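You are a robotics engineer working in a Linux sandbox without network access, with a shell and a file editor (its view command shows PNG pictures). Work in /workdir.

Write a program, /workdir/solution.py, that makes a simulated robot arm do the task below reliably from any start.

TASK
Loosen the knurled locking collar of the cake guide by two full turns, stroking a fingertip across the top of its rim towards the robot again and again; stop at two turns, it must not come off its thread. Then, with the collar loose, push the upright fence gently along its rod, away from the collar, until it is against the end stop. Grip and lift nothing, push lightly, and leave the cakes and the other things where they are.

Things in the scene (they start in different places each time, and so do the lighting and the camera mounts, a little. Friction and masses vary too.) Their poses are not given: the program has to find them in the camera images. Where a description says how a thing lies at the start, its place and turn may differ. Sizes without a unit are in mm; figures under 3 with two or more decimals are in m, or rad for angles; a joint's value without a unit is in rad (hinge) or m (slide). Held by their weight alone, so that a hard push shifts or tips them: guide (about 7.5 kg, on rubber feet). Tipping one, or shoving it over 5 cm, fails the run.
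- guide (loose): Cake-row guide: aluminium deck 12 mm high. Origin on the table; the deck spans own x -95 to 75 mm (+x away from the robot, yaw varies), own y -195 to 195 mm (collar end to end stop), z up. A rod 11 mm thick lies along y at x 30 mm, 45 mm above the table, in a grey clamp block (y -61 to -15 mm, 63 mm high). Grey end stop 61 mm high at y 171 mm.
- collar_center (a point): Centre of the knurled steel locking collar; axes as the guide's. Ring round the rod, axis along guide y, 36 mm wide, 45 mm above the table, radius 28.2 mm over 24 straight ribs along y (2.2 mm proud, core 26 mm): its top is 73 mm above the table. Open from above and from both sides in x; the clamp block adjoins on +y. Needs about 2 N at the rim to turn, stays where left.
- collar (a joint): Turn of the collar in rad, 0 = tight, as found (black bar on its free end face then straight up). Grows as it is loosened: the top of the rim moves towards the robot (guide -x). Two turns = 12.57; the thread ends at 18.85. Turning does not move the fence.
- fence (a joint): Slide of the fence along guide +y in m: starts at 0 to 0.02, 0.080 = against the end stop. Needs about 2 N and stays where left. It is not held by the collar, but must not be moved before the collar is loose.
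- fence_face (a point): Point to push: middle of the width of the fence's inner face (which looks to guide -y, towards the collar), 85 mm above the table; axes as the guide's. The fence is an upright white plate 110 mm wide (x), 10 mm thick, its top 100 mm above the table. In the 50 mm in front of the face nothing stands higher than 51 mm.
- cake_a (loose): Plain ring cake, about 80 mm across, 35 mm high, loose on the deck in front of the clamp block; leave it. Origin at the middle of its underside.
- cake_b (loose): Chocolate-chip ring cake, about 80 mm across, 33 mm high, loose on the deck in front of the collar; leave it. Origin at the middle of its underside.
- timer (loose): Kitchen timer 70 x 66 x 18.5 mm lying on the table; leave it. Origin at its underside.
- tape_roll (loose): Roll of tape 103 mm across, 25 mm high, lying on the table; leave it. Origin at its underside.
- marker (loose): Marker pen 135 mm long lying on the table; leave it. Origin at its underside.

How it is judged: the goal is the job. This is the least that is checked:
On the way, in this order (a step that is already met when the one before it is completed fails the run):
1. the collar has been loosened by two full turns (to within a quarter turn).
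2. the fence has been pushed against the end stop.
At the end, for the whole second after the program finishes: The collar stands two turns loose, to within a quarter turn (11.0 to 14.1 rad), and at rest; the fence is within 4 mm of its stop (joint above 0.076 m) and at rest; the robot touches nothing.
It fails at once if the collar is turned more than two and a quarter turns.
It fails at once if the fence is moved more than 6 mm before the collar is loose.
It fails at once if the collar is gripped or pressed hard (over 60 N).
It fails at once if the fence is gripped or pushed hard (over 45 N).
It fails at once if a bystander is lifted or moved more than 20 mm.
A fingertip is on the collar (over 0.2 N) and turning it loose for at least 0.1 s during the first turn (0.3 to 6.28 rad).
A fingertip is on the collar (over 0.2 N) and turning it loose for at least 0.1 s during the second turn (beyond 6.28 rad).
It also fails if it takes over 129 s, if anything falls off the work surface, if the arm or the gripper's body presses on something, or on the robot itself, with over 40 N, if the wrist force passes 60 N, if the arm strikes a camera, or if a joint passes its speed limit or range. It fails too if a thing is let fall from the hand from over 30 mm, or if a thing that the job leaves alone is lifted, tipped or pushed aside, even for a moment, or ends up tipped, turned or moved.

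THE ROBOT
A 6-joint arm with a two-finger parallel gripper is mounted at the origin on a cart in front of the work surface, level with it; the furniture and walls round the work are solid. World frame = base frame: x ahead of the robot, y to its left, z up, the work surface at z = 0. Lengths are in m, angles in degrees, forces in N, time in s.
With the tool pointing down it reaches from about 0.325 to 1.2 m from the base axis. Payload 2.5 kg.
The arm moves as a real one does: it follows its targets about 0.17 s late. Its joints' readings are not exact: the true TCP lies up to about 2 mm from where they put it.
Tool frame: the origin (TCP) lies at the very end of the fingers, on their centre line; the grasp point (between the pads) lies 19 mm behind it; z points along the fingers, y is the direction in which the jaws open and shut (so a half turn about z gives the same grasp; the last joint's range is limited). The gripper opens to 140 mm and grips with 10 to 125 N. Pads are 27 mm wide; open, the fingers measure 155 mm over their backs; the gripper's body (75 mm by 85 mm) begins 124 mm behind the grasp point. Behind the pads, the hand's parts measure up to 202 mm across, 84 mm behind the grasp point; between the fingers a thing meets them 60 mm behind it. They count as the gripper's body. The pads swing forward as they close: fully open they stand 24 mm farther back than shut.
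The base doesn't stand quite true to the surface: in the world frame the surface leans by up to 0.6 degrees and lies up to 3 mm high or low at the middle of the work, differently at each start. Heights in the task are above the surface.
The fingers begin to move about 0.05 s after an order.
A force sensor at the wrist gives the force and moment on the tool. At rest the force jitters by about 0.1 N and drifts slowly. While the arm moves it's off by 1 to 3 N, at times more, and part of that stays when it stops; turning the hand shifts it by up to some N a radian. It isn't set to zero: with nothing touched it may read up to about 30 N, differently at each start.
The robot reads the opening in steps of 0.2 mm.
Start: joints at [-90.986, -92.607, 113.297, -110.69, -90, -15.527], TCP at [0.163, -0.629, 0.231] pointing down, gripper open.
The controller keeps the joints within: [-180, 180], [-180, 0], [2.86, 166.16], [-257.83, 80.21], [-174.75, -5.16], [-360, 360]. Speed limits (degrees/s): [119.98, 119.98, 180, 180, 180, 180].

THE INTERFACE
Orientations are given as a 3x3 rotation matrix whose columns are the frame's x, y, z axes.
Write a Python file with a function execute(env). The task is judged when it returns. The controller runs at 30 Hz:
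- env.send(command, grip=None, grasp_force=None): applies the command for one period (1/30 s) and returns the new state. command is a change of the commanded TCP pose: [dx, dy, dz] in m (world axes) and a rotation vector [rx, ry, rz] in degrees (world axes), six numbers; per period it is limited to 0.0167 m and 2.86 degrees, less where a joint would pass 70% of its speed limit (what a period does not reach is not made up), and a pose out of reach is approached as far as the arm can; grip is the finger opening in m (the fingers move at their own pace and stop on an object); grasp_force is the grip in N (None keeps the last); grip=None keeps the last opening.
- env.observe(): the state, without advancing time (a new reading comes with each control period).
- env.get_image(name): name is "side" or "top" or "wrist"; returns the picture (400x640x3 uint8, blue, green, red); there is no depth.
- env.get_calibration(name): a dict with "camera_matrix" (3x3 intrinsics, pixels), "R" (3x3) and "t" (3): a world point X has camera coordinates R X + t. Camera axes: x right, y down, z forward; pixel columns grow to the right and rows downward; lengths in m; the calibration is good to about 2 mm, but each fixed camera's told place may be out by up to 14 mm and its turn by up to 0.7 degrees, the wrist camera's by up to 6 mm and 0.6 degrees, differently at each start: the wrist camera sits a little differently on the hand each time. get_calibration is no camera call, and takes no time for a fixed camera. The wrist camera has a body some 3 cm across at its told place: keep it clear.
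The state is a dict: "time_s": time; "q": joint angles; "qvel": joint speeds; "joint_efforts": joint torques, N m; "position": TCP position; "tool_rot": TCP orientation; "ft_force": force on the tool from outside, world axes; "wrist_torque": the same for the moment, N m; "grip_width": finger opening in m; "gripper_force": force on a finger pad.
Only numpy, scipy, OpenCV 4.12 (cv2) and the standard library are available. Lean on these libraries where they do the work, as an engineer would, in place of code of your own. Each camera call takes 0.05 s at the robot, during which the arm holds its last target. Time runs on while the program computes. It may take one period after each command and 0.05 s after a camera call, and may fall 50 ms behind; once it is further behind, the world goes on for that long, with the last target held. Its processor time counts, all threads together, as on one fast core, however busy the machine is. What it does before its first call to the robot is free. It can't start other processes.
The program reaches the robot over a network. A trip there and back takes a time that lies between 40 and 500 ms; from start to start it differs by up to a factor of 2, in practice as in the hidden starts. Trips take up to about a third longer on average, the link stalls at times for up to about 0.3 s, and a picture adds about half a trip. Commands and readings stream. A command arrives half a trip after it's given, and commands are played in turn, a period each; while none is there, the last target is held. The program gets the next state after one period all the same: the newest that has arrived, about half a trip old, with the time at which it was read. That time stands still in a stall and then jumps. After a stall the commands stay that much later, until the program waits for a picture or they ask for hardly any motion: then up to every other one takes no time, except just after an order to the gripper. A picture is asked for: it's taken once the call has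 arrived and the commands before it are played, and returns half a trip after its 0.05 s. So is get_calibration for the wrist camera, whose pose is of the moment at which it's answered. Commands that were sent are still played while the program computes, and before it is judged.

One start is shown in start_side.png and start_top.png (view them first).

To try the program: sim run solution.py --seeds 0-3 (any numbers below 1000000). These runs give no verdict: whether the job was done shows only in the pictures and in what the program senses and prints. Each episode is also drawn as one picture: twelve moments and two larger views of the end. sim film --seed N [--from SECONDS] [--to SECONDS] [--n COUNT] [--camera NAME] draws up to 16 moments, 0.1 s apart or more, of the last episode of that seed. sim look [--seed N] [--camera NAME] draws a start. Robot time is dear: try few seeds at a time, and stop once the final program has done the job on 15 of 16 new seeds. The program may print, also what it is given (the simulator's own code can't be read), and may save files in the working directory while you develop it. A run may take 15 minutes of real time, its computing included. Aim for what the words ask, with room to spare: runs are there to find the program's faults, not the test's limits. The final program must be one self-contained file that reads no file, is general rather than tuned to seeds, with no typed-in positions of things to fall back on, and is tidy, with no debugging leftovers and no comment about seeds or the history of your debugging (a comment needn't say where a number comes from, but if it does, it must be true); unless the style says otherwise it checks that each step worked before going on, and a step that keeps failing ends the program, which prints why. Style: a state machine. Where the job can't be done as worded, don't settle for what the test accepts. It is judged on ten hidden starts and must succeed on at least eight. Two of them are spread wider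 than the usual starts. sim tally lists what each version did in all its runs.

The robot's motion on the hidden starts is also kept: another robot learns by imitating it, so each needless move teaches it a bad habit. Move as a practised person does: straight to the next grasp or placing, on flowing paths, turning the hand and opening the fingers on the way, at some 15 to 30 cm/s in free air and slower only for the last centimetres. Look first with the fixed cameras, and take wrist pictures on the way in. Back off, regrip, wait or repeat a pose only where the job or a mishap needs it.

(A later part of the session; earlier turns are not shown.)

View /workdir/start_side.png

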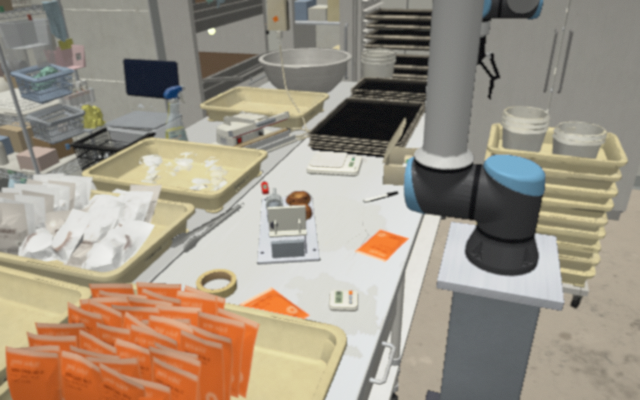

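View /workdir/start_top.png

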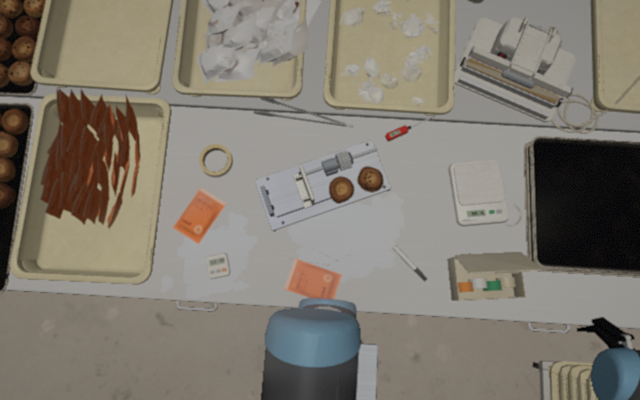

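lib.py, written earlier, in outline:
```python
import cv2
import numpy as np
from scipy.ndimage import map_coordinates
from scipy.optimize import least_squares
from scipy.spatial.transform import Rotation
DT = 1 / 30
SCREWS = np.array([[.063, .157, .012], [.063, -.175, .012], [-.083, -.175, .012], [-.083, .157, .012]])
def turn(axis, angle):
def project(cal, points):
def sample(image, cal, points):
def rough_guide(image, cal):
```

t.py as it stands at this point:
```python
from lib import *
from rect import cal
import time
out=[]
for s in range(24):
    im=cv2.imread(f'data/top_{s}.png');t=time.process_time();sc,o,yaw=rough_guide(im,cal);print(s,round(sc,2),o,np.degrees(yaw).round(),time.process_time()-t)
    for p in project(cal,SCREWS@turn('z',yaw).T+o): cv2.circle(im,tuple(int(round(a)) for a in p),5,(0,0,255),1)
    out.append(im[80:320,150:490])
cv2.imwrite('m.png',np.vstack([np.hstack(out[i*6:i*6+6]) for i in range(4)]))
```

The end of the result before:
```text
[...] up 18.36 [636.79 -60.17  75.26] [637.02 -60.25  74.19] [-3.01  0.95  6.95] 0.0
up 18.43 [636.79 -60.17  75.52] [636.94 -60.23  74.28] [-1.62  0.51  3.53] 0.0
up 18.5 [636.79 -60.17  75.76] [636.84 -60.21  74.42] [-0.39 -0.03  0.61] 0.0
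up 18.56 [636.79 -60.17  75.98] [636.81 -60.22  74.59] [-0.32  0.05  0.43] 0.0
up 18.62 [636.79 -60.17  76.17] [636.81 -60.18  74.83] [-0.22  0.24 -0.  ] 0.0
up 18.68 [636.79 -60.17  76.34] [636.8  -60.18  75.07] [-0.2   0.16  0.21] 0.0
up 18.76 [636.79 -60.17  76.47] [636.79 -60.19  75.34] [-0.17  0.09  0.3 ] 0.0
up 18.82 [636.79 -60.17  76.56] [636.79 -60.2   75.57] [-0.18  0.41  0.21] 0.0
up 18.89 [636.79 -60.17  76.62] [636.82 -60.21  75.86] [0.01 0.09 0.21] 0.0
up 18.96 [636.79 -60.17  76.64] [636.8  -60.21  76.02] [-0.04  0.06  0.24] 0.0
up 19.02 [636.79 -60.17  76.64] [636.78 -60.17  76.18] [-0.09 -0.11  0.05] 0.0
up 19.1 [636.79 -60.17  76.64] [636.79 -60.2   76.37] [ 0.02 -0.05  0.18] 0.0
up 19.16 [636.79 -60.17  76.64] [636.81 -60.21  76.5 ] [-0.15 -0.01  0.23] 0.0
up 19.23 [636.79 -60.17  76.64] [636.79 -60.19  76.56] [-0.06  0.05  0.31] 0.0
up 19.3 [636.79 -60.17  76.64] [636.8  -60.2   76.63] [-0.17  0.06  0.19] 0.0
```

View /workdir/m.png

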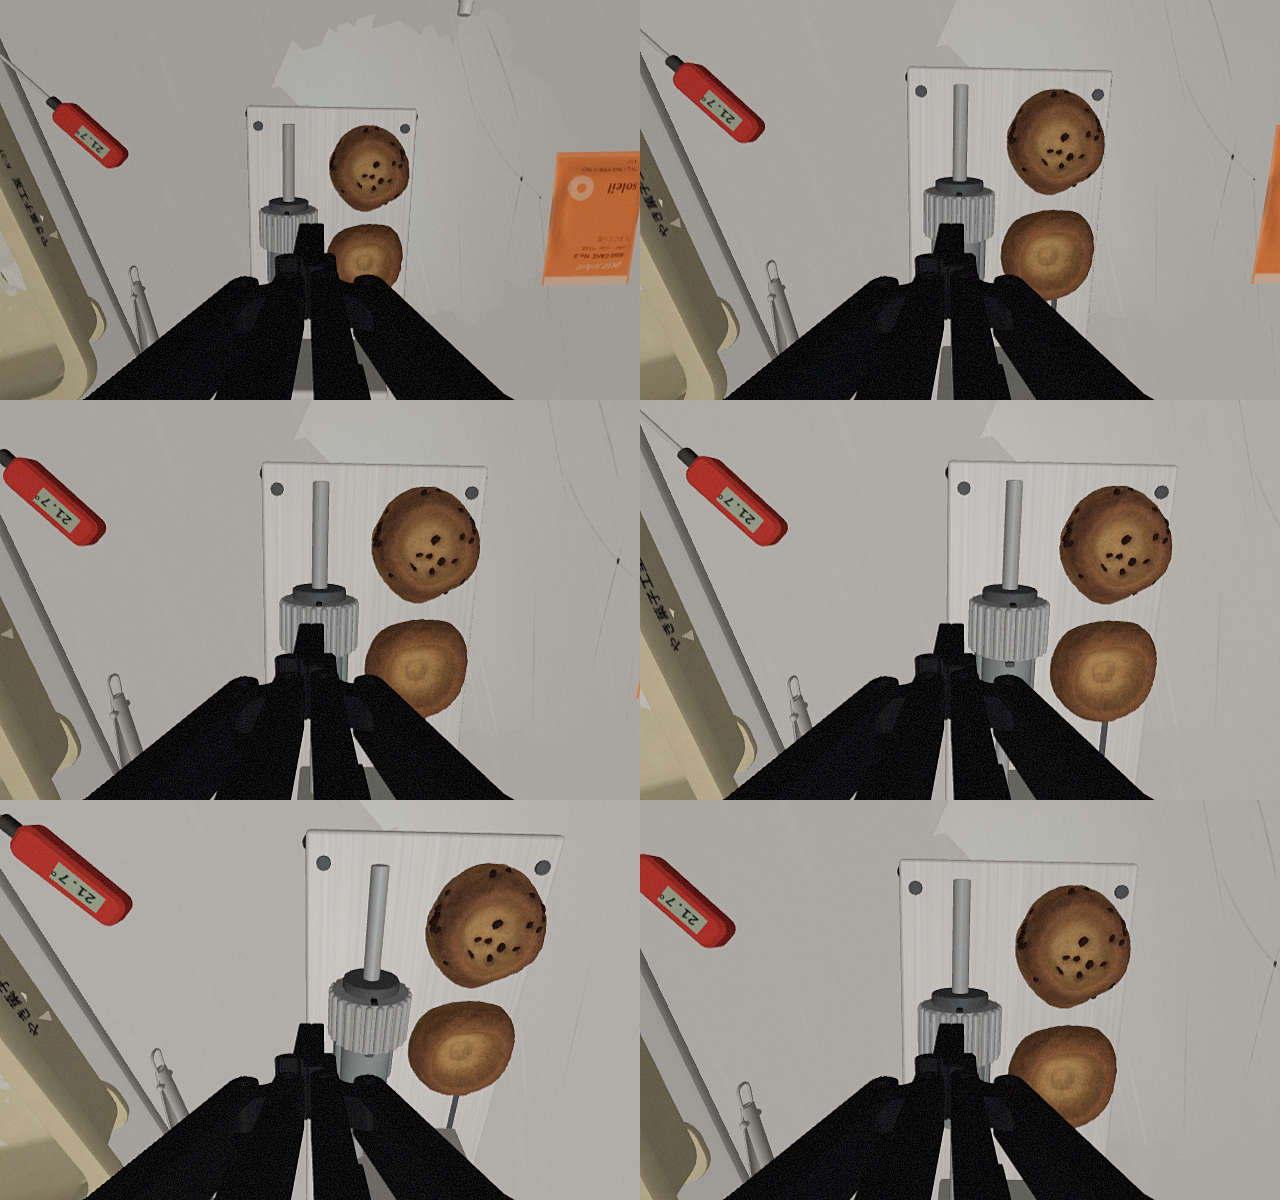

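```bash
cd /workdir; python3 -c "
import pickle,cv2,numpy as np
log,pics,o,yaw=pickle.load(open('data/ex1.pk','rb'))
z=lambda i,x,y:cv2.resize(cv2.convertScaleAbs(pics[i][0][y:y+110,x:x+130],alpha=1.4),None,fx=6,fy=6,interpolation=cv2.INTER_CUBIC)
cv2.imwrite('m.png',np.vstack([np.hstack([z(3,255,165),z(4,295,165)]),np.hstack([z(5,300,155),z(6,255,165)])]))
for im,c,s,p in pics[1:]:
  C=-c['R'].T@c['t'];print(s['tool_rot'].T@(C-s['position']))
"
```

View /workdir/m.png

```text
[ 0.07504481  0.00929916 -0.22354546]
[ 0.07502584  0.00931432 -0.22353414]
[ 0.07506203  0.00931041 -0.22353365]
[ 0.07505321  0.00931171 -0.22352119]
[ 0.07504422  0.00930561 -0.22351651]
[ 0.075046    0.00932029 -0.2235149 ]
```

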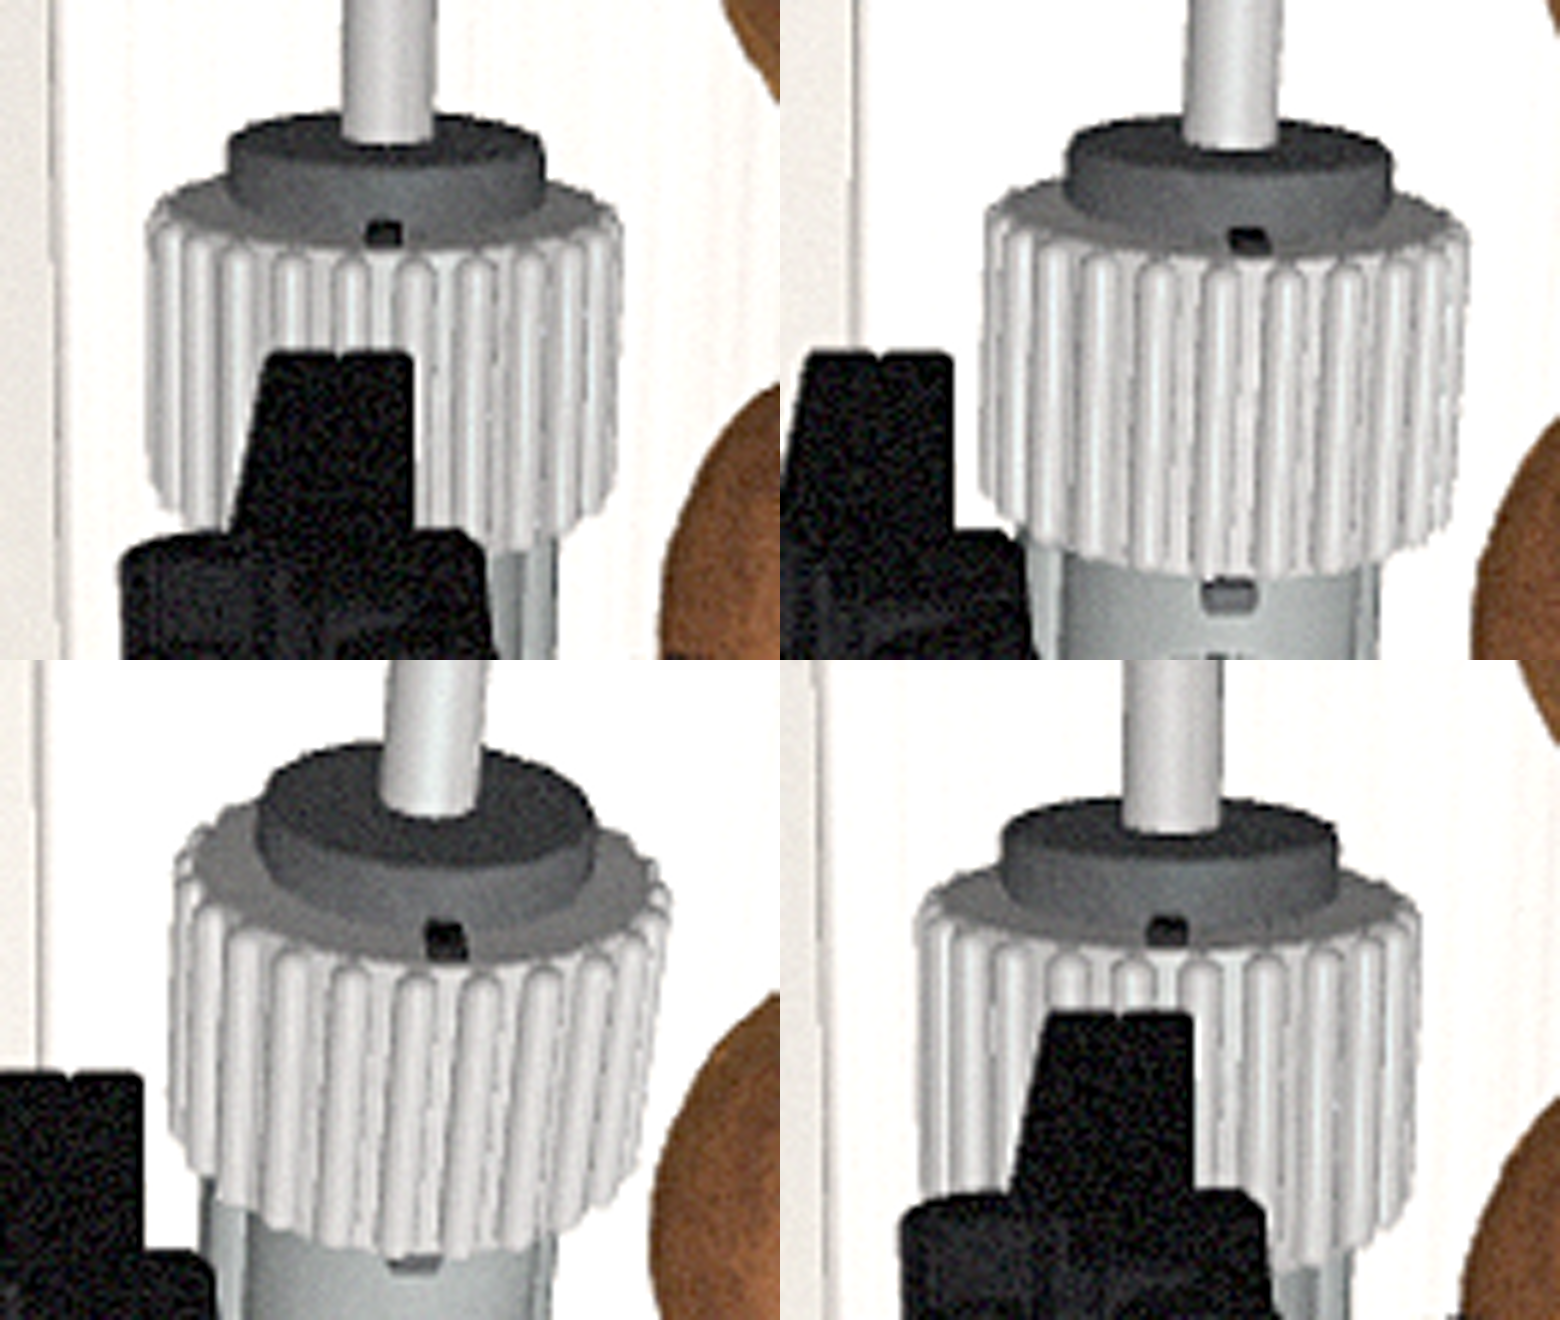

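```bash
cd /workdir; cat > t.py <<'E'
from lib import *
import pickle
np.set_printoptions(precision=2,suppress=True,linewidth=150)
log,pics,o,yaw=pickle.load(open('data/ex1.pk','rb'))
def outline(eye,d):
    sx1,sx2,sy,sr,hr,hy,cr,rr,re=d
    P=[];N=[]
    a=np.arange(12)*np.pi/6; ring=np.c_[np.cos(a),np.sin(a),0*a]
    for sx in (sx1,sx2): P.append([sx,sy,.0125]+sr*ring);N.append(ring)
    v=np.array([eye[0]-.03,0,eye[2]-.045]);D=np.linalg.norm(v);v/=D;s=np.array([v[2],0,-v[0]])
    for r,ys in((rr,np.linspace(-.172,-.115,8)),(cr,np.linspace(-.094,-.072,5)),(hr,hy+np.array([.001,.003]))):
        for k in(-1,1):
            n=k*s*np.sqrt(1-(r/D)**2)+v*r/D
            P.append(np.c_[.03+0*ys,ys,.045+0*ys]+r*n);N.append(np.tile(n,(len(ys),1)))
    a=np.radians([30,40,50,60,70,-30,-40,-50,-60,-70]);n=np.outer(np.sin(a),s)-np.outer(np.cos(a),v)
    P.append([.03,hy,.045]+hr*n);N.append(np.outer(np.sin(a)*.3*.3,s)+np.outer(np.cos(a)*.3,[0,-1,0]))
    P.append([[.03,re,.045]]);N.append([[0,-1,0]])
    return np.vstack(P),np.vstack(N)
def proj(x,c):
    G=turn('z',x[3]);eye=G.T@(-c['R'].T@c['t']-x[:3]);P,N=outline(eye,x[4:]);p=project(c,P@G.T+x[:3]);n=project(c,(P+1e-3*N)@G.T+x[:3])-p
    return p,n/np.linalg.norm(n,axis=1)[:,None]
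x=np.array([.63,.025,0,yaw,.063,-.083,-.175,.005,.019,-.106,.028,.0055,-.18])
# manual start from screws and hub
pts={3:[(277,88.5),(472,93),(319.5,189)],4:[(324,88),(521.5,92),(369,189.5)],1:[(258,126),(405,129),(289,202)]}
M=np.array([[.063,-.175,.012],[-.083,-.175,.012],[.03,-.106,.045]])
r=least_squares(lambda y:np.concatenate([(project(pics[i][1],M@turn('z',y[3]).T+y[:3])-pts[i]).ravel() for i in pts]),x[:4]);x[:4]=r.x;print(r.x*1e3,r.fun)
for it in range(4):
    T=[]
    for im,c,_,_ in pics[1:]:
        g=cv2.GaussianBlur(cv2.cvtColor(im,cv2.COLOR_BGR2GRAY).astype(np.float32),(0,0),.7)
        p,n=proj(x,c);s=np.arange(-3,3.01,.1);q=p[:,None]+s[None,:,None]*n[:,None]
        pr=map_coordinates(g,[q[...,1],q[...,0]],order=3);k=np.gradient(pr,axis=1).argmax(1);T.append((p+s[k,None]*n,n))
    def f(y): return np.r_[np.concatenate([((proj(y,pc[1])[0]-t)*n).sum(1) for pc,(t,n) in zip(pics[1:],T)]),(y[6]+.175)*1e5]
    r=least_squares(f,x,loss='cauchy',f_scale=.4,x_scale=1e-3);x=r.x;print(x*1e3,np.median(abs(r.fun)))
out=[]
for i in (2,4,5):
    im=cv2.resize(pics[i][0][40:280,250:560],None,fx=3,fy=3,interpolation=cv2.INTER_CUBIC)
    for p in proj(x,pics[i][1])[0]: cv2.circle(im,tuple(np.round((p-[250,40]+.5)*3-.5).astype(int)),1,(0,0,255),-1)
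    out.append(im)
cv2.imwrite('m.png',np.hstack(out[:2]))
for i,u in ((3,(319,204)),(4,(363+.0,205)),(5,(374,201.5))):
    c=pics[i][1];G=turn('z',x[3])
    print(project(c,np.array([[.03,-.099,.045+.022],[.03,-.098,.045+.026],[.03,-.062,.045+.026]])@G.T+x[:3]),u)
c,s=pics[4][1:3];print(project(c,np.array([[.0135,.0075,0],[.0135,-.0075,0]])@s['tool_rot'].T+s['position']))
print(cv2.cvtColor(pics[4][0],cv2.COLOR_BGR2GRAY)[220:232,295:328])
# lag
L=log[:150];t=np.array([l[2]['time_s'] for l in L]);C=np.array([l[1] for l in L]);Q=np.array([l[2]['position'] for l in L])
for i in range(0,150,5):print(i,round(t[i],3),C[i]*1e3,Q[i]*1e3,L[i][2]['ft_force'],round(L[i][2]['grip_width'],4))
E
python3 t.py
```

View /workdir/m.png

```text
[ 629.78   32.16    3.07 -299.71] [-0.14  0.39 -0.21 -0.06 -0.75  0.13 -0.36  0.53  0.32  0.65  0.14  1.08  0.77 -1.2   0.56 -1.21  0.03 -1.28]
[ 629.53   31.92    2.92 -298.96   63.19  -82.4  -175.      4.87   18.92 -106.54   28.29    5.53 -179.35] 0.3209457452764749
[ 629.54   31.91    2.65 -299.2    63.24  -82.48 -175.      4.89   18.88 -106.48   28.34    5.55 -179.35] 0.29619151108493086
[ 629.54   31.93    2.72 -299.18   63.23  -82.45 -175.      4.89   18.88 -106.5    28.33    5.55 -179.38] 0.30227040058887283
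[ 629.53   31.92    2.7  -299.16   63.24  -82.47 -175.      4.89   18.88 -106.48   28.33    5.55 -179.37] 0.30223625185963965
[[318.18 205.91]
 [318.04 208.94]
 [317.23 261.17]] (319, 204)
[[372.54 207.81]
 [373.22 210.93]
 [370.58 264.11]] (363.0, 205)
[[373.39 204.09]
 [373.97 208.55]
 [369.77 255.84]] (374, 201.5)
[[322.75 213.47]
 [297.87 213.48]]
[[171 172 171 170 172 170 172 173 172 173 176 155 141 162 180 192 194 193 190 196 193 190 193 191 189 190 192 193 194 191 194 194 195]
 [171 173 172 173 174 176 176 179 177 176 181 160 148 163 187 197 194 194 199 200 198 198 197 198 192 194 194 198 196 193 195 193 199]
 [170 171 173 174 182 167 165 166 167 167 171 150 137 152 171 195 202 193 185 190 189 186 189 191 186 184 185 194 199 194 192 193 197]
 [172 173 174 180 170  91  82  81  84  88  83  90  71  69  81 145 196 153 102  98  94  99  95  97  95  91  95 143 186 202 193 193 200]
 [173 171 175 175  94  10   0   0   2   0   0   0   1   0   2   0 100  20   0   0   0   0   0   5   2   6   0   0  83 205 198 194 196]
 [172 177 179 154  37   0   3   2  19   7   4   9  12   8   6   2   6   0  12  12  13  21   0   7   4  16  16   0   0 211 199 195 200]
 [173 175 185 142  36   8   6  12  10  14   1   3   6  13  17  12   6  17  15   4   0  11  18   0  11   4   6   9   0 215 199 193 199]
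 [172 176 187  81   1   0  18   9   5   6   8   9   7  19   7  22   2  13  21  23  15  21  17   2   4   1   3   0   0 217 200 192 198]
 [173 174 190  79  16   4  17  14  18  20  18   0  23  13  13  12   2   0   8   1   8  10  20   7   4   0  24   6   0 217 199 193 201]
 [173 176 184  62   5   5   7  21   5   6   2  14  25  19  13  21  25   3  16   0   9   4  15  18   0  25   8   0   0 217 201 193 198]
 [173 183 155  43   0  17   4  15   2  19   9   0   6  13  16   4  14   5   4  16   0  25   9  16  25  11  23   0   0 217 199 192 199]
 [176 185 139  37   6  12  12   5  16   1  14  10  12  15  11   6  12  22   8   0   9  12  16  20   4  14   2  11   0 217 202 194 199]]
0 0.383 [ 163.27 -629.06  231.18] [ 163.2  -629.2   231.24] [  3.91   7.57 -12.73] 0.1399
5 0.55 [ 166.27 -625.3   230.83] [ 163.18 -629.19  231.21] [  3.87   7.51 -12.74] 0.1399
10 0.717 [ 173.49 -616.22  229.98] [ 163.38 -628.98  231.21] [  3.55   7.28 -13.03] 0.1156
15 0.883 [ 184.8  -602.01  228.66] [ 165.85 -625.91  230.91] [  3.25   7.01 -13.07] 0.074
20 1.05 [ 199.97 -582.96  226.88] [ 172.16 -617.99  230.18] [  3.56   7.39 -12.56] 0.0323
25 1.217 [ 218.7  -559.42  224.68] [ 182.56 -604.97  228.96] [  4.36   7.58 -13.32] 0.0
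30 1.392 [ 240.63 -531.87  222.11] [ 197.71 -585.98  227.17] [  3.72   8.06 -12.92] 0.0
35 1.55 [ 265.32 -500.85  219.22] [ 214.87 -564.59  225.24] [  3.58   8.   -12.42] 0.0
40 1.725 [ 292.29 -466.96  216.05] [ 237.3  -536.65  222.67] [  4.43   8.13 -13.07] 0.0
45 1.892 [ 321.01 -430.87  212.68] [ 261.55 -506.31  219.81] [  5.11   7.39 -12.43] 0.0
50 2.05 [ 350.92 -393.29  209.18] [ 285.99 -475.71  216.94] [  5.35   7.6  -12.41] 0.0
55 2.217 [ 381.43 -354.95  205.6 ] [ 313.79 -440.97  213.68] [  2.98   6.51 -12.18] 0.0
60 2.392 [ 411.94 -316.62  202.02] [ 344.84 -402.1   210.07] [  3.72   6.64 -13.26] 0.0
65 2.558 [ 441.85 -279.04  198.51] [ 375.18 -364.09  206.46] [  4.1    7.41 -12.11] 0.0
70 2.725 [ 470.57 -242.95  195.14] [ 405.59 -325.85  202.9 ] [  5.34   8.38 -14.29] 0.0
75 2.892 [ 497.55 -209.06  191.98] [ 435.58 -288.21  199.35] [  4.55   6.08 -12.02] 0.0
80 3.058 [ 522.24 -178.04  189.08] [ 464.43 -251.82  195.99] [  4.85   7.54 -11.35] 0.0
85 3.225 [ 544.17 -150.49  186.51] [ 491.67 -217.45  192.81] [  4.61   6.15 -12.44] 0.0
90 3.383 [ 562.9  -126.95  184.31] [ 515.55 -187.31  189.97] [  4.48   7.15 -13.46] 0.0
95 3.558 [ 578.07 -107.89  182.53] [ 539.19 -157.4   187.2 ] [  5.57   6.08 -13.35] 0.0
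100 3.717 [589.37 -93.69 181.21] [ 557.62 -134.01  184.95] [  4.51   7.02 -12.7 ] 0.0
105 3.892 [596.6  -84.61 180.36] [ 574.44 -112.77  183.03] [  5.36   7.45 -13.47] 0.0
110 4.05 [599.59 -80.85 180.01] [586.06 -98.07 181.66] [  5.21   7.35 -12.5 ] 0.0
115 4.225 [599.68 -80.74 180.  ] [594.65 -87.1  180.6 ] [  5.24   6.83 -12.5 ] 0.0
120 4.383 [599.68 -80.74 180.  ] [598.51 -82.24 180.12] [  4.51   7.64 -12.87] 0.0
125 5.117 [600.93 -80.04 177.97] [599.71 -80.74 180.03] [  4.77   7.1  -12.71] 0.0
130 5.275 [613.16 -73.27 158.21] [599.7  -80.76 180.  ] [  4.76   7.08 -12.72] 0.0
135 5.433 [629.41 -64.26 131.92] [601.17 -80.08 178.05] [  4.17   6.82 -11.89] 0.0
140 5.617 [636.79 -60.17 120.  ] [612.02 -74.36 161.05] [  4.12   7.48 -11.93] 0.0
145 5.783 [636.79 -60.17 120.  ] [626.42 -66.17 137.07] [  5.59   6.13 -12.6 ] 0.0
```

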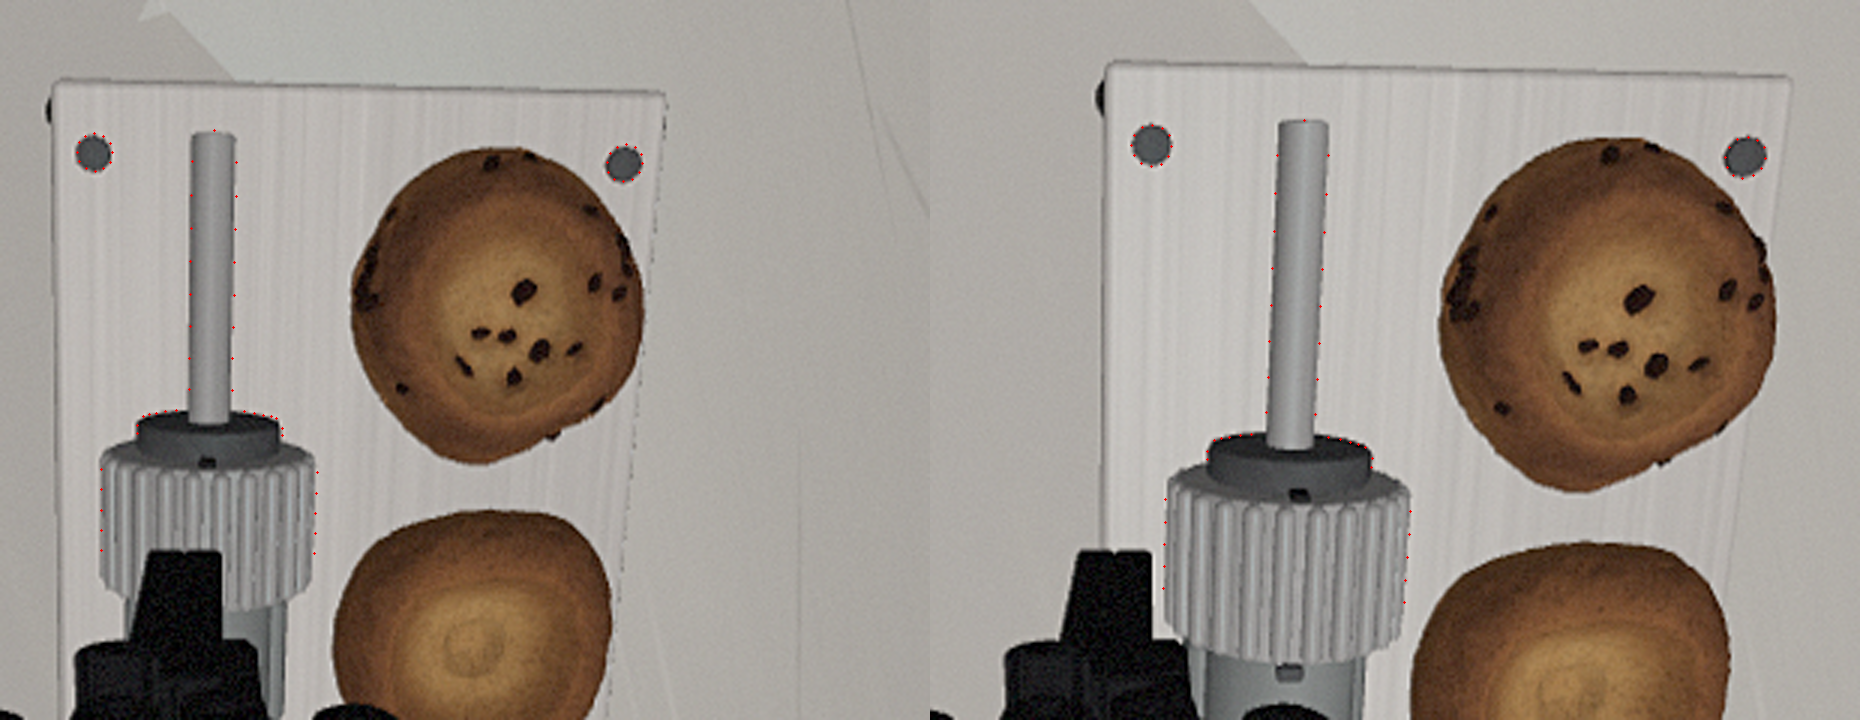

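```bash
cd /workdir; cat > solution.py <<'E'
"""Loosen the cake guide's collar by two turns, then push its fence to the end stop.

The top camera finds the guide and the wrist camera fixes its pose. The shut
fingertips feel for the top of the collar and stroke across it, following the
curve of the rim; the black bar, read after each stroke, counts the turn. Then
the fingertips slide the fence along until they feel the stop.

Lengths are in m, angles in rad and forces in N.
"""
from dataclasses import dataclass, replace
from enum import Enum, auto

import cv2
import numpy as np
from scipy.interpolate import BSpline
from scipy.ndimage import map_coordinates
from scipy.optimize import least_squares
from scipy.spatial.transform import Rotation

PERIOD = 1 / 30
UP = np.array([0.0, 0.0, 1.0])

# The guide, in its own frame.
COLLAR = np.array([0.030, -0.081, 0.045])
RIM_RADIUS = 0.0282
ROD_RADIUS = 0.0055
HUB_RADIUS, HUB_END_Y = 0.019, -0.1065
BAR_RADIUS, BAR_Y = 0.022, -0.1003
BAR_IN_VIEW = np.radians(110)          # further from the top, the hub hides the bar
SCREWS = np.array([[0.063, -0.175, 0.0125], [-0.083, -0.175, 0.0125]])
SCREW_RADIUS = 0.005
FENCE_X = -0.010
FENCE_FIRST_Y, FENCE_STOP_Y = 0.053, 0.133    # its face at either end of the slide

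# The hand points down, jaws along the guide's x, camera on the side of the bar.
HAND_IN_GUIDE = np.array([[0.0, -1.0, 0.0], [-1.0, 0.0, 0.0], [0.0, 0.0, -1.0]])
TIP_HALF_LENGTH = 0.0075               # shut fingertips, along the stroke
TIP_HALF_WIDTH = 0.0135
TIP_STIFFNESS = 45e3                   # N per m of measured travel
ARM_STIFFNESS = 13e3                   # N per m of commanded travel

# The motion.
AIR_SPEED, RETURN_SPEED, STROKE_SPEED, PUSH_SPEED = 0.30, 0.16, 0.045, 0.05
ACCELERATION = 0.6
LOOK_HEIGHT, PUSH_HEIGHT = 0.115, 0.081
HEIGHT_DOUBT = 0.008                   # of the rim, before it has been felt
TWO_TURNS = 4 * np.pi
TURN_TOLERANCE = np.radians(20)
LONGEST_STROKE, SHORTEST_STROKE = np.radians(120), np.radians(20)
STROKE_FORCE, TOUCH_FORCE, STOP_FORCE, FORCE_LIMIT = 8.0, 2.5, 8.0, 32.0
ATTEMPTS = 3
LAST_STROKE_TIME = 100.0               # s


class Failure(Exception):
    """A step cannot be done; the message says why."""


# ---------------------------------------------------------------- geometry

def unit(v):
    return v / np.linalg.norm(v, axis=-1, keepdims=True)


@dataclass(frozen=True)
class Pose:
    """A frame in its parent frame."""
    origin: np.ndarray
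    axes: np.ndarray

    @classmethod
    def level(cls, origin, yaw):
        return cls(np.array(origin, float), Rotation.from_euler("z", yaw).as_matrix())

    @property
    def yaw(self):
        return np.arctan2(self.axes[1, 0], self.axes[0, 0])

    def to_parent(self, points):
        return np.asarray(points) @ self.axes.T + self.origin

    def to_local(self, points):
        return (np.asarray(points) - self.origin) @ self.axes

    def shifted(self, shift):
        return replace(self, origin=self.origin + shift)


@dataclass(frozen=True)
class Camera(Pose):
    matrix: np.ndarray

    @classmethod
    def from_calibration(cls, calibration):
        axes = np.asarray(calibration["R"]).T
        return cls(-axes @ calibration["t"], axes, np.asarray(calibration["camera_matrix"]))

    def carried_by(self, hand):
        return Camera(hand.to_parent(self.origin), hand.axes @ self.axes, self.matrix)

    def seen_from(self, hand):
        return Camera(hand.to_local(self.origin), hand.axes.T @ self.axes, self.matrix)

    def project(self, points):
        rays = self.to_local(points) @ self.matrix.T
        return rays[..., :2] / rays[..., 2:]

    def project_outline(self, points, normals):
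        pixels = self.project(points)
        return pixels, unit(self.project(points + 1e-3 * normals) - pixels)

    def sideways(self, pixel_shift, point):
        """The move across the view that shifts a point's image by so many pixels."""
        return self.axes[:, :2] @ pixel_shift * self.to_local(point)[2] / self.matrix[0, 0]


def curve(*controls):
    """Points along a smooth curve that rounds the corners of a polygon."""
    inner = np.linspace(0, 1, len(controls) - 1)
    return BSpline(np.r_[0, 0, inner, 1, 1], np.array(controls), 2)(np.linspace(0, 1, 120))


def round_rim(turn, gap):
    """TCP points (guide frame) that hold the flat fingertips `gap` off the rim.

    `turn` is the collar's turn under the fingertips, zero at the top. The rim
    rolls under their flat end in the middle of a stroke, and is carried by
    one of its edges before and after.
    """
    flat = np.clip(turn, -TIP_HALF_LENGTH / RIM_RADIUS, TIP_HALF_LENGTH / RIM_RADIUS)
    radius = RIM_RADIUS + gap
    x = -flat * RIM_RADIUS - radius * np.sin(turn - flat)
    return COLLAR + np.stack([x, np.zeros_like(x), radius * np.cos(turn - flat)], axis=-1)


# ------------------------------------------------------------------ vision

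def find_guide(image, camera):
    """Match a plan of the cakes, clamp block and end stop; returns (pose, score)."""
    cell, half = 0.005, 42
    xs, ys = np.arange(0.15, 1.15, cell), np.arange(-0.65, 0.65, cell)
    grid = np.stack(np.meshgrid(xs, ys, [0.04], indexing="ij"), axis=-1)[:, :, 0]
    plan = cv2.remap(image, camera.project(grid).astype(np.float32), None, cv2.INTER_LINEAR,
                     borderMode=cv2.BORDER_REPLICATE).astype(np.float32)
    blue, _, red = cv2.split(plan / np.median(plan[60:130, 80:180], axis=(0, 1)))
    brown, dark = 2 * (red - blue) / (red + blue + 0.05), 2.5 * (1 - red)
    scene = np.clip(np.dstack([brown, dark]), 0, 1).astype(np.float32)

    u, v = np.mgrid[-half:half + 1, -half:half + 1] * cell
    matches = []
    for yaw in np.radians(np.arange(-60, 61, 4)):
        x, y = np.cos(yaw) * u + np.sin(yaw) * v, np.cos(yaw) * v - np.sin(yaw) * u
        cakes = (np.hypot(x + 0.05, y + 0.04) < 0.04) | (np.hypot(x + 0.05, y + 0.135) < 0.04)
        stop = (abs(x + 0.01) < 0.045) & (abs(y - 0.178) < 0.009)
        block = (abs(x - 0.026) < 0.023) & (abs(y + 0.038) < 0.023)
        model = np.dstack([cakes, (stop | block) + 0.7 * cakes]).astype(np.float32)
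        scores = cv2.matchTemplate(scene, cv2.GaussianBlur(model, (0, 0), 1), cv2.TM_CCOEFF_NORMED)
        _, score, _, (col, row) = cv2.minMaxLoc(scores)
        matches.append((Pose.level([xs[row + half], ys[col + half], 0], yaw), score))
    return max(matches, key=lambda match: match[1])


class Picture:
    """A wrist picture, searched for the outlines of things darker than their ground."""
    MARGIN = 150

    def __init__(self, image):
        self.grey = cv2.GaussianBlur(cv2.cvtColor(image, cv2.COLOR_BGR2GRAY).astype(np.float32), (0, 0), 0.7)
        soft = cv2.GaussianBlur(np.log(self.grey + 20), (0, 0), 1.5)
        slope = np.dstack(np.gradient(soft)[::-1])
        slope /= np.linalg.norm(slope, axis=2, keepdims=True) + 0.04
        self.slope = np.pad(slope, [(self.MARGIN,) * 2] * 2 + [(0, 0)])

    def values(self, pixels):
        return map_coordinates(self.grey, [pixels[..., 1], pixels[..., 0]], order=1, mode="nearest")

    def best_shift(self, pixels, normals, reach):
        """The whole-pixel shift that lays an outline on edges; returns (shift, score)."""
        centres = np.clip(np.rint(pixels).astype(int) + self.MARGIN, reach,
                          np.array(self.slope.shape[1::-1]) - reach - 1)
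        scores = np.zeros((2 * reach + 1,) * 2, np.float32)
        for (col, row), (nx, ny) in zip(centres, normals.tolist()):
            window = self.slope[row - reach:row + reach + 1, col - reach:col + reach + 1]
            scores += window[..., 0] * nx + window[..., 1] * ny
        _, score, _, where = cv2.minMaxLoc(scores)
        return np.array(where, float) - reach, score / len(pixels)

    def fit(self, outline, start):
        """Fit the parameters of `outline(x) -> (pixels, normals)` to the edges near it.

        Returns them with the share of the outline that then lies on an edge.
        """
        x = np.array(start, float)
        for reach in (4, 2):
            pixels, normals = outline(x)
            steps = np.arange(-reach, reach + 0.1, 0.125)
            across = pixels[:, None] + steps[:, None] * normals[:, None]
            rise = self.values(across + 0.75 * normals[:, None]) - self.values(across - 0.75 * normals[:, None])
            edges = across[np.arange(len(across)), rise.argmax(axis=1)]
            clear = rise.max(axis=1) > 6
            result = least_squares(lambda y: clear * ((outline(y)[0] - edges) * normals).sum(axis=1),
                                   x, loss="cauchy", f_scale=0.6, x_scale="jac", max_nfev=8)
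            x = result.x
        return x, np.mean(clear & (abs(result.fun) < 1))


def guide_outline(eye):
    """Outline points and normals of screws, rod, hub and collar as seen from `eye` (guide frame)."""
    around = np.arange(12) * np.pi / 6
    ring = np.c_[np.cos(around), np.sin(around), np.zeros(12)]
    points, normals = [screw + SCREW_RADIUS * ring for screw in SCREWS], [ring, ring]

    axis, along = COLLAR * [1, 0, 1], np.array([0.0, 1.0, 0.0])
    sight = (eye - axis) * [1, 0, 1]
    toward = unit(sight)
    side = np.cross(along, toward)
    for radius, ys in ((ROD_RADIUS, np.linspace(-0.172, -0.115, 8)),
                       (HUB_RADIUS, HUB_END_Y + np.array([0.001, 0.003])),
                       (RIM_RADIUS, np.linspace(-0.094, -0.072, 5))):
        lean = radius / np.linalg.norm(sight)
        for sign in (-1, 1):
            normal = sign * np.sqrt(1 - lean ** 2) * side + lean * toward
            points.append(axis + np.outer(ys, along) + radius * normal)
            normals.append(np.tile(normal, (len(ys), 1)))

    around = np.radians([-70, -60, -50, -40, -30, 30, 40, 50, 60, 70])
    sine, cosine = np.sin(around)[:, None], np.cos(around)[:, None]
    points.append(axis + HUB_END_Y * along + HUB_RADIUS * (sine * side - cosine * toward))
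    normals.append(0.3 * sine * side - cosine * along)
    return np.vstack(points), np.vstack(normals)


def fit_guide(picture, camera, guess, rough):
    """The guide's pose in a wrist picture, or None; a rough guess is searched round widely."""
    points, normals = guide_outline(guess.to_local(camera.origin))

    def outline(x):
        pose = Pose.level(x[:3], x[3])
        return camera.project_outline(pose.to_parent(points), normals @ pose.axes.T)

    yaws, heights, reach = (np.radians(np.arange(-6, 7, 2)), (-0.006, 0.006), 55) if rough else ([0], [0], 20)
    starts = [np.r_[guess.origin + height * UP, guess.yaw + yaw] for yaw in yaws for height in heights]
    matches = [(start, *picture.best_shift(*outline(start), reach)) for start in starts]
    start, shift, _ = max(matches, key=lambda match: match[2])
    move = camera.sideways(shift, guess.to_parent(points.mean(axis=0)))
    ray = guess.to_parent(points.mean(axis=0)) - camera.origin
    start[:3] += move - ray * move[2] / ray[2]
    x, share = picture.fit(outline, start)
    return Pose.level(x[:3], x[3]) if share > 0.5 else None


def align_to_fingertips(picture, camera):
    """Move a camera (tool frame) so that it sees the shut fingertips where they are, or None."""
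    end = [([TIP_HALF_WIDTH, y, 0], [1, 0, 0]) for y in np.linspace(-0.006, 0.006, 8)]
    sides = [([TIP_HALF_WIDTH, sign * TIP_HALF_LENGTH, -z], [0, sign, 0])
             for sign in (-1, 1) for z in np.linspace(0.006, 0.036, 8)]
    points, normals = np.array(end + sides, float).transpose(1, 0, 2)
    pixels, normals = camera.project_outline(points, normals)
    start, _ = picture.best_shift(pixels, normals, 22)
    shift, share = picture.fit(lambda x: (pixels + x, normals), start)
    return camera.shifted(-camera.sideways(shift, points[0])) if share > 0.5 else None


def read_bar(picture, camera, guide):
    """The black bar's angle from straight up, positive towards loose, or None if hidden."""
    angles = np.radians(np.arange(-125, 126))
    around = angles[:, None, None] + np.radians([-3, 0, 3])[:, None]
    radii = BAR_RADIUS + np.array([-0.001, 0.0005, 0.002])
    points = np.stack(np.broadcast_arrays(COLLAR[0] - radii * np.sin(around), BAR_Y,
                                          COLLAR[2] + radii * np.cos(around)), axis=-1)
    shade = picture.values(camera.project(guide.to_parent(points))).mean(axis=(1, 2))
    darkest = shade.argmin()
    return angles[darkest] if shade[darkest] < 0.45 * np.median(shade) else None


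# ------------------------------------------------------------------- robot

class Arm:
    """Streams TCP targets to the robot and keeps its newest reading."""

    def __init__(self, env):
        self.env = env
        self.state = env.observe()
        self.target = self.hand
        self.zero_force()

    @property
    def hand(self):
        return Pose(np.array(self.state["position"]), np.array(self.state["tool_rot"]))

    @property
    def force(self):
        return self.state["ft_force"] - self.force_zero

    def zero_force(self):
        self.force_zero = np.array(self.state["ft_force"])

    def step(self, origin, axes=None):
        axes = self.target.axes if axes is None else axes
        turn = Rotation.from_matrix(axes @ self.target.axes.T).as_rotvec(degrees=True)
        self.state = self.env.send(np.r_[origin - self.target.origin, turn], grip=0.0, grasp_force=30)
        self.target = Pose(origin, axes)

    def hold(self, seconds):
        for _ in range(round(seconds / PERIOD)):
            self.step(self.target.origin)

    def follow(self, points, speed, axes=None, guarded=True):
        """Run along points at up to `speed` (one for each, or for all), turning to `axes` on the way.

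        A guarded move is cut short by a hard contact. Returns whether it ran
        to the end, and the measured positions and forces on the way.
        """
        points = np.vstack([self.target.origin, points])
        lengths = np.linalg.norm(np.diff(points, axis=0), axis=1) + 1e-9
        distance = np.r_[0, np.cumsum(lengths)]
        limits = np.r_[0, np.broadcast_to(speed, lengths.shape)[:-1], 0]
        speeds = np.sqrt(np.min(limits ** 2 + 2 * ACCELERATION * abs(distance[:, None] - distance), axis=1))
        times = np.r_[0, np.cumsum(2 * lengths / (speeds[1:] + speeds[:-1] + 1e-6))]
        first = self.target.axes
        turn = np.zeros(3) if axes is None else Rotation.from_matrix(axes @ first.T).as_rotvec()

        felt = []
        for time in np.linspace(0, times[-1], int(times[-1] / PERIOD) + 2)[1:]:
            share = np.interp(time, times, distance) / distance[-1]
            self.step(np.array([np.interp(time, times, column) for column in points.T]),
                      Rotation.from_rotvec(share * turn).as_matrix() @ first)
            felt.append((self.hand.origin, self.force))
            if guarded and np.linalg.norm(self.force) > FORCE_LIMIT:
                return False, felt
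        return True, felt

    def feel(self, direction, reach, force, lead):
        """Creep along `direction` until `force` resists; returns where the contact began, or None.

        The target is never more than `lead` ahead of the last measured
        position, which bounds the force however late the readings come.
        """
        start, deadline = self.target.origin, self.state["time_s"] + 20
        while self.state["time_s"] < deadline and (self.hand.origin - start) @ direction < reach:
            resistance = -self.force @ direction
            if resistance > force:
                return self.hand.origin - direction * resistance / TIP_STIFFNESS
            room = lead - (self.target.origin - self.hand.origin) @ direction
            self.step(self.target.origin + direction * np.clip(room, 0, lead / 8))
        return None

    def look(self):
        image = self.env.get_image("wrist")
        self.state = self.env.observe()
        return Picture(image)


# ----------------------------------------------------------- state machine

class State(Enum):
    FIND_GUIDE = auto()
    APPROACH = auto()
    FIX_GUIDE = auto()
    FEEL_RIM = auto()
    STROKE = auto()
    READ_TURN = auto()
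    PUSH_FENCE = auto()
    WITHDRAW = auto()
    DONE = auto()


class Job:
    """One method for each state; each checks its work and returns the next state."""

    def __init__(self, env):
        self.env = env
        self.arm = Arm(env)
        self.camera = Camera.from_calibration(env.get_calibration("wrist")).seen_from(self.arm.hand)
        self.guide = None
        self.turn = 0.0                # of the collar
        self.stroke_turn = 0.0         # what the last stroke should have added
        self.depth = STROKE_FORCE / ARM_STIFFNESS
        self.on_rim = False
        self.misses = dict.fromkeys(State, 0)

    def run(self):
        actions = {State.FIND_GUIDE: self.find_guide, State.APPROACH: self.approach,
                   State.FIX_GUIDE: self.fix_guide, State.FEEL_RIM: self.feel_rim,
                   State.STROKE: self.stroke, State.READ_TURN: self.read_turn,
                   State.PUSH_FENCE: self.push_fence, State.WITHDRAW: self.withdraw}
        state = State.FIND_GUIDE
        try:
            while state is not State.DONE:
                state = actions[state]()
            print(f"Done: collar {self.turn / (2 * np.pi):.2f} turns loose, fence against its stop.")
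        except Failure as failure:
            print(f"Stopped in {state.name}: {failure}")
            self.rise()

    def retry(self, state, why):
        self.misses[state] += 1
        if self.misses[state] >= ATTEMPTS:
            raise Failure(why)
        print(f"{state.name} again: {why}")
        return state

    def rise(self):
        here = self.arm.target.origin
        if here[2] < LOOK_HEIGHT:
            self.arm.follow(np.linspace(here, [*here[:2], LOOK_HEIGHT], 20), RETURN_SPEED, guarded=False)

    def find_guide(self):
        camera = Camera.from_calibration(self.env.get_calibration("top"))
        self.guide, score = find_guide(self.env.get_image("top"), camera)
        if score < 0.45:
            return self.retry(State.FIND_GUIDE, "the top camera shows no guide")
        return State.APPROACH

    def approach(self):
        here = self.arm.target.origin
        goal = self.guide.to_parent([*COLLAR[:2], LOOK_HEIGHT])
        bend = [*(0.15 * here[:2] + 0.85 * goal[:2]), here[2]]
        arrived, _ = self.arm.follow(curve(here, bend, goal), AIR_SPEED, self.guide.axes @ HAND_IN_GUIDE)
        if not arrived:
            raise Failure("the hand met something on its way to the collar")
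        return State.FIX_GUIDE

    def fix_guide(self):
        self.arm.hold(0.3)
        picture = self.arm.look()
        camera = align_to_fingertips(picture, self.camera)
        guide = camera and fit_guide(picture, camera.carried_by(self.arm.hand), self.guide, rough=True)
        if guide is None:
            return self.retry(State.FIX_GUIDE, "the wrist camera shows no collar or no fingertips")
        self.camera, self.guide = camera, guide
        return State.FEEL_RIM

    def feel_rim(self):
        arm = self.arm
        top = self.guide.to_parent(round_rim(0.0, 0.0))
        path = curve(arm.target.origin, top + 2.5 * HEIGHT_DOUBT * UP, top + HEIGHT_DOUBT * UP)
        arm.follow(path, np.linspace(RETURN_SPEED, 0.03, len(path)), self.guide.axes @ HAND_IN_GUIDE)
        arm.zero_force()
        contact = arm.feel(-UP, 2 * HEIGHT_DOUBT, TOUCH_FORCE, lead=0.001)
        if contact is None:
            raise Failure("no collar under the fingertips")
        # What is left of the camera's error lies along its line of sight to the fingertips.
        sight = self.camera.origin - [TIP_HALF_WIDTH, 0, 0]
        error = sight * (top[2] - contact[2]) / sight[2]
        self.camera = self.camera.shifted(error)
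        self.guide = self.guide.shifted(arm.target.axes @ error)
        self.on_rim = True
        return State.STROKE

    def stroke(self):
        arm = self.arm
        if arm.state["time_s"] > LAST_STROKE_TIME:
            raise Failure("out of time with the collar not yet loose")
        remaining = TWO_TURNS - self.turn
        half = max(remaining / np.ceil(remaining / LONGEST_STROKE - 0.05), SHORTEST_STROKE) / 2
        first = 0.0 if self.on_rim else -half
        turns = np.linspace(first, half, 60)
        lift = round_rim(half + np.linspace(0, 0.1, 12), np.linspace(-self.depth, 0.006, 12))
        path = np.vstack([round_rim(turns, -self.depth), lift[1:]])
        speed = np.full(len(path), STROKE_SPEED)
        if not self.on_rim:
            land = round_rim(first - np.linspace(0.1, 0, 12), np.linspace(0.004, -self.depth, 12))
            back = curve(self.guide.to_local(arm.target.origin), round_rim(0.7 * half, 0.014),
                         round_rim(-0.7 * half, 0.014), round_rim(first - 0.15, 0.009), land[0])
            path = np.vstack([back, land[1:-1], path])
            speed = np.r_[np.full(len(back) - 1, RETURN_SPEED), np.full(len(path) - len(back) + 1, STROKE_SPEED)]
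        self.on_rim = False
        finished, felt = arm.follow(self.guide.to_parent(path), speed)
        self.stroke_turn = half - first
        if not finished:
            raise Failure("the fingertips pressed too hard on the collar")

        places, forces = np.array(felt).transpose(1, 0, 2)
        offsets = self.guide.to_local(places) - round_rim(0.0, 0.0)
        on_top = (abs(offsets[:, 0]) < TIP_HALF_LENGTH) & (offsets[:, 2] < 0.002)
        if on_top.sum() > 4:
            self.depth += 0.6 * (STROKE_FORCE - np.median(forces[on_top, 2])) / ARM_STIFFNESS
        return State.READ_TURN

    def read_turn(self):
        self.arm.hold(0.1)
        picture = self.arm.look()
        camera = self.camera.carried_by(self.arm.hand)
        guide = fit_guide(picture, camera, self.guide, rough=False)
        if guide is None:
            return self.retry(State.READ_TURN, "the wrist camera has lost the collar")
        bar = read_bar(picture, camera, guide)
        expected = self.turn + self.stroke_turn
        if bar is None:
            self.turn = expected
        else:
            self.turn = bar + 2 * np.pi * np.round((expected - bar) / (2 * np.pi))
        if self.turn > TWO_TURNS - TURN_TOLERANCE:
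            return State.PUSH_FENCE
        return State.STROKE

    def push_fence(self):
        arm, along = self.arm, self.guide.axes[:, 1]
        here = self.guide.to_local(arm.target.origin)
        before = np.array([FENCE_X, FENCE_FIRST_Y - TIP_HALF_WIDTH - 0.006, PUSH_HEIGHT])
        near_stop = np.array([FENCE_X, FENCE_STOP_Y - TIP_HALF_WIDTH - 0.010, PUSH_HEIGHT])
        reach = curve(here, [here[0], here[1], PUSH_HEIGHT + 0.012], [FENCE_X, -0.02, PUSH_HEIGHT + 0.005], before)
        push = np.linspace(before, near_stop, 40)
        speed = np.r_[np.full(len(reach), AIR_SPEED), np.full(len(push), PUSH_SPEED)]
        arm.zero_force()
        arm.follow(self.guide.to_parent(np.vstack([reach, push])), speed)
        contact = arm.feel(along, 0.02, STOP_FORCE, lead=0.0015)
        if contact is None:
            raise Failure("the fence met no stop")
        return State.WITHDRAW

    def withdraw(self):
        here, along = self.arm.target.origin, self.guide.axes[:, 1]
        path = curve(here, here - 0.025 * along, here - 0.035 * along + 0.06 * UP)
        self.arm.follow(path, RETURN_SPEED, guarded=False)
        return State.DONE


def execute(env):
    Job(env).run()
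E
cat > dbg_tail.py <<'E'

import pickle, time as _t
def execute(env):
    log=[];pics=[];ev=[]
    class E:
        def __getattr__(s,n): return getattr(env,n)
        def send(s,c,**k):
            st=env.send(c,**k); log.append((np.array(c),st)); return st
        def get_image(s,n):
            im=env.get_image(n); pics.append((n,im,env.observe(),len(log))); return im
    j=Job(E()); cam0=j.camera
    def wrap(n):
        f=getattr(j,n)
        def g():
            i=len(log); r=f(); ev.append((n,i,len(log),j.guide.origin.copy(),j.guide.yaw,j.camera.origin.copy(),j.turn,j.stroke_turn,j.depth)); return r
        setattr(j,n,g)
    for n in 'find_guide approach fix_guide feel_rim stroke read_turn push_fence withdraw'.split(): wrap(n)
    p0=j.arm.target.origin.copy()
    try: j.run()
    finally:
        env_top=env.get_image('top')
        name='/workdir/data/r_%d.pk'%int(abs(cam0.origin[0])*1e8%1e6); print(name)
        pickle.dump(dict(log=log,pics=pics,ev=ev,p0=p0,cam=(cam0.origin,cam0.axes,cam0.matrix),top=env_top,topcal=env.get_calibration('top')),open(name,'wb'))
E
cat > t.py <<'E'
from solution import *
import pickle,time
log,pics,o,yaw=pickle.load(open('data/ex1.pk','rb'))
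for im,c,s,_ in pics[1:]:
    t=time.process_time()
    hand=Pose(s['position'],s['tool_rot']);cam=Camera.from_calibration(c).seen_from(hand);P=Picture(im)
    c2=align_to_fingertips(P,cam);g=fit_guide(P,c2.carried_by(hand),Pose.level(o+[.015,-.015,0],yaw+.03),True)
    print((c2.origin-cam.origin)*1e3,g.origin*1e3,g.yaw,read_bar(P,c2.carried_by(hand),g),time.process_time()-t)
print(find_guide(pics[0][0],Camera.from_calibration(pics[0][1])))
E
python3 t.py
```

```text
[ 5.58310643 -0.72400314  1.3157937 ] [629.71286123  27.06811606   1.75806731] -0.29791091286132265 0.03490658503988659 0.03068284500000007
[ 5.57411064 -0.70760608  1.31393171] [629.07706576  26.61695559   0.66809971] -0.2977587049518859 None 0.028988631000000042
[ 5.53550833 -0.67033345  1.30449297] [628.55385413  26.58082205   0.86162338] -0.2977589827683942 0.0 0.028106911000000068
[ 5.55154161 -0.69018816  1.30836137] [6.28385208e+02 2.62470781e+01 5.77920123e-01] -0.2975486676883774 0.0 0.02724894999999994
[ 5.58237741 -0.72148111  1.31582623] [628.7868339   26.40181642   0.7140752 ] -0.29886330043339115 0.017453292519943295 0.025360178999999983
[ 5.5817475  -0.78842344  1.31554246] [628.46244821  26.45750866   0.80652447] -0.29802994929935256 0.0 0.02515978299999988
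(Pose(origin=array([0.63 , 0.025, 0.   ]), axes=array([[ 0.9612617 ,  0.27563736,  0.        ],
       [-0.27563736,  0.9612617 , -0.        ],
       [-0.        ,  0.        ,  1.        ]])), 0.7805787920951843)
```

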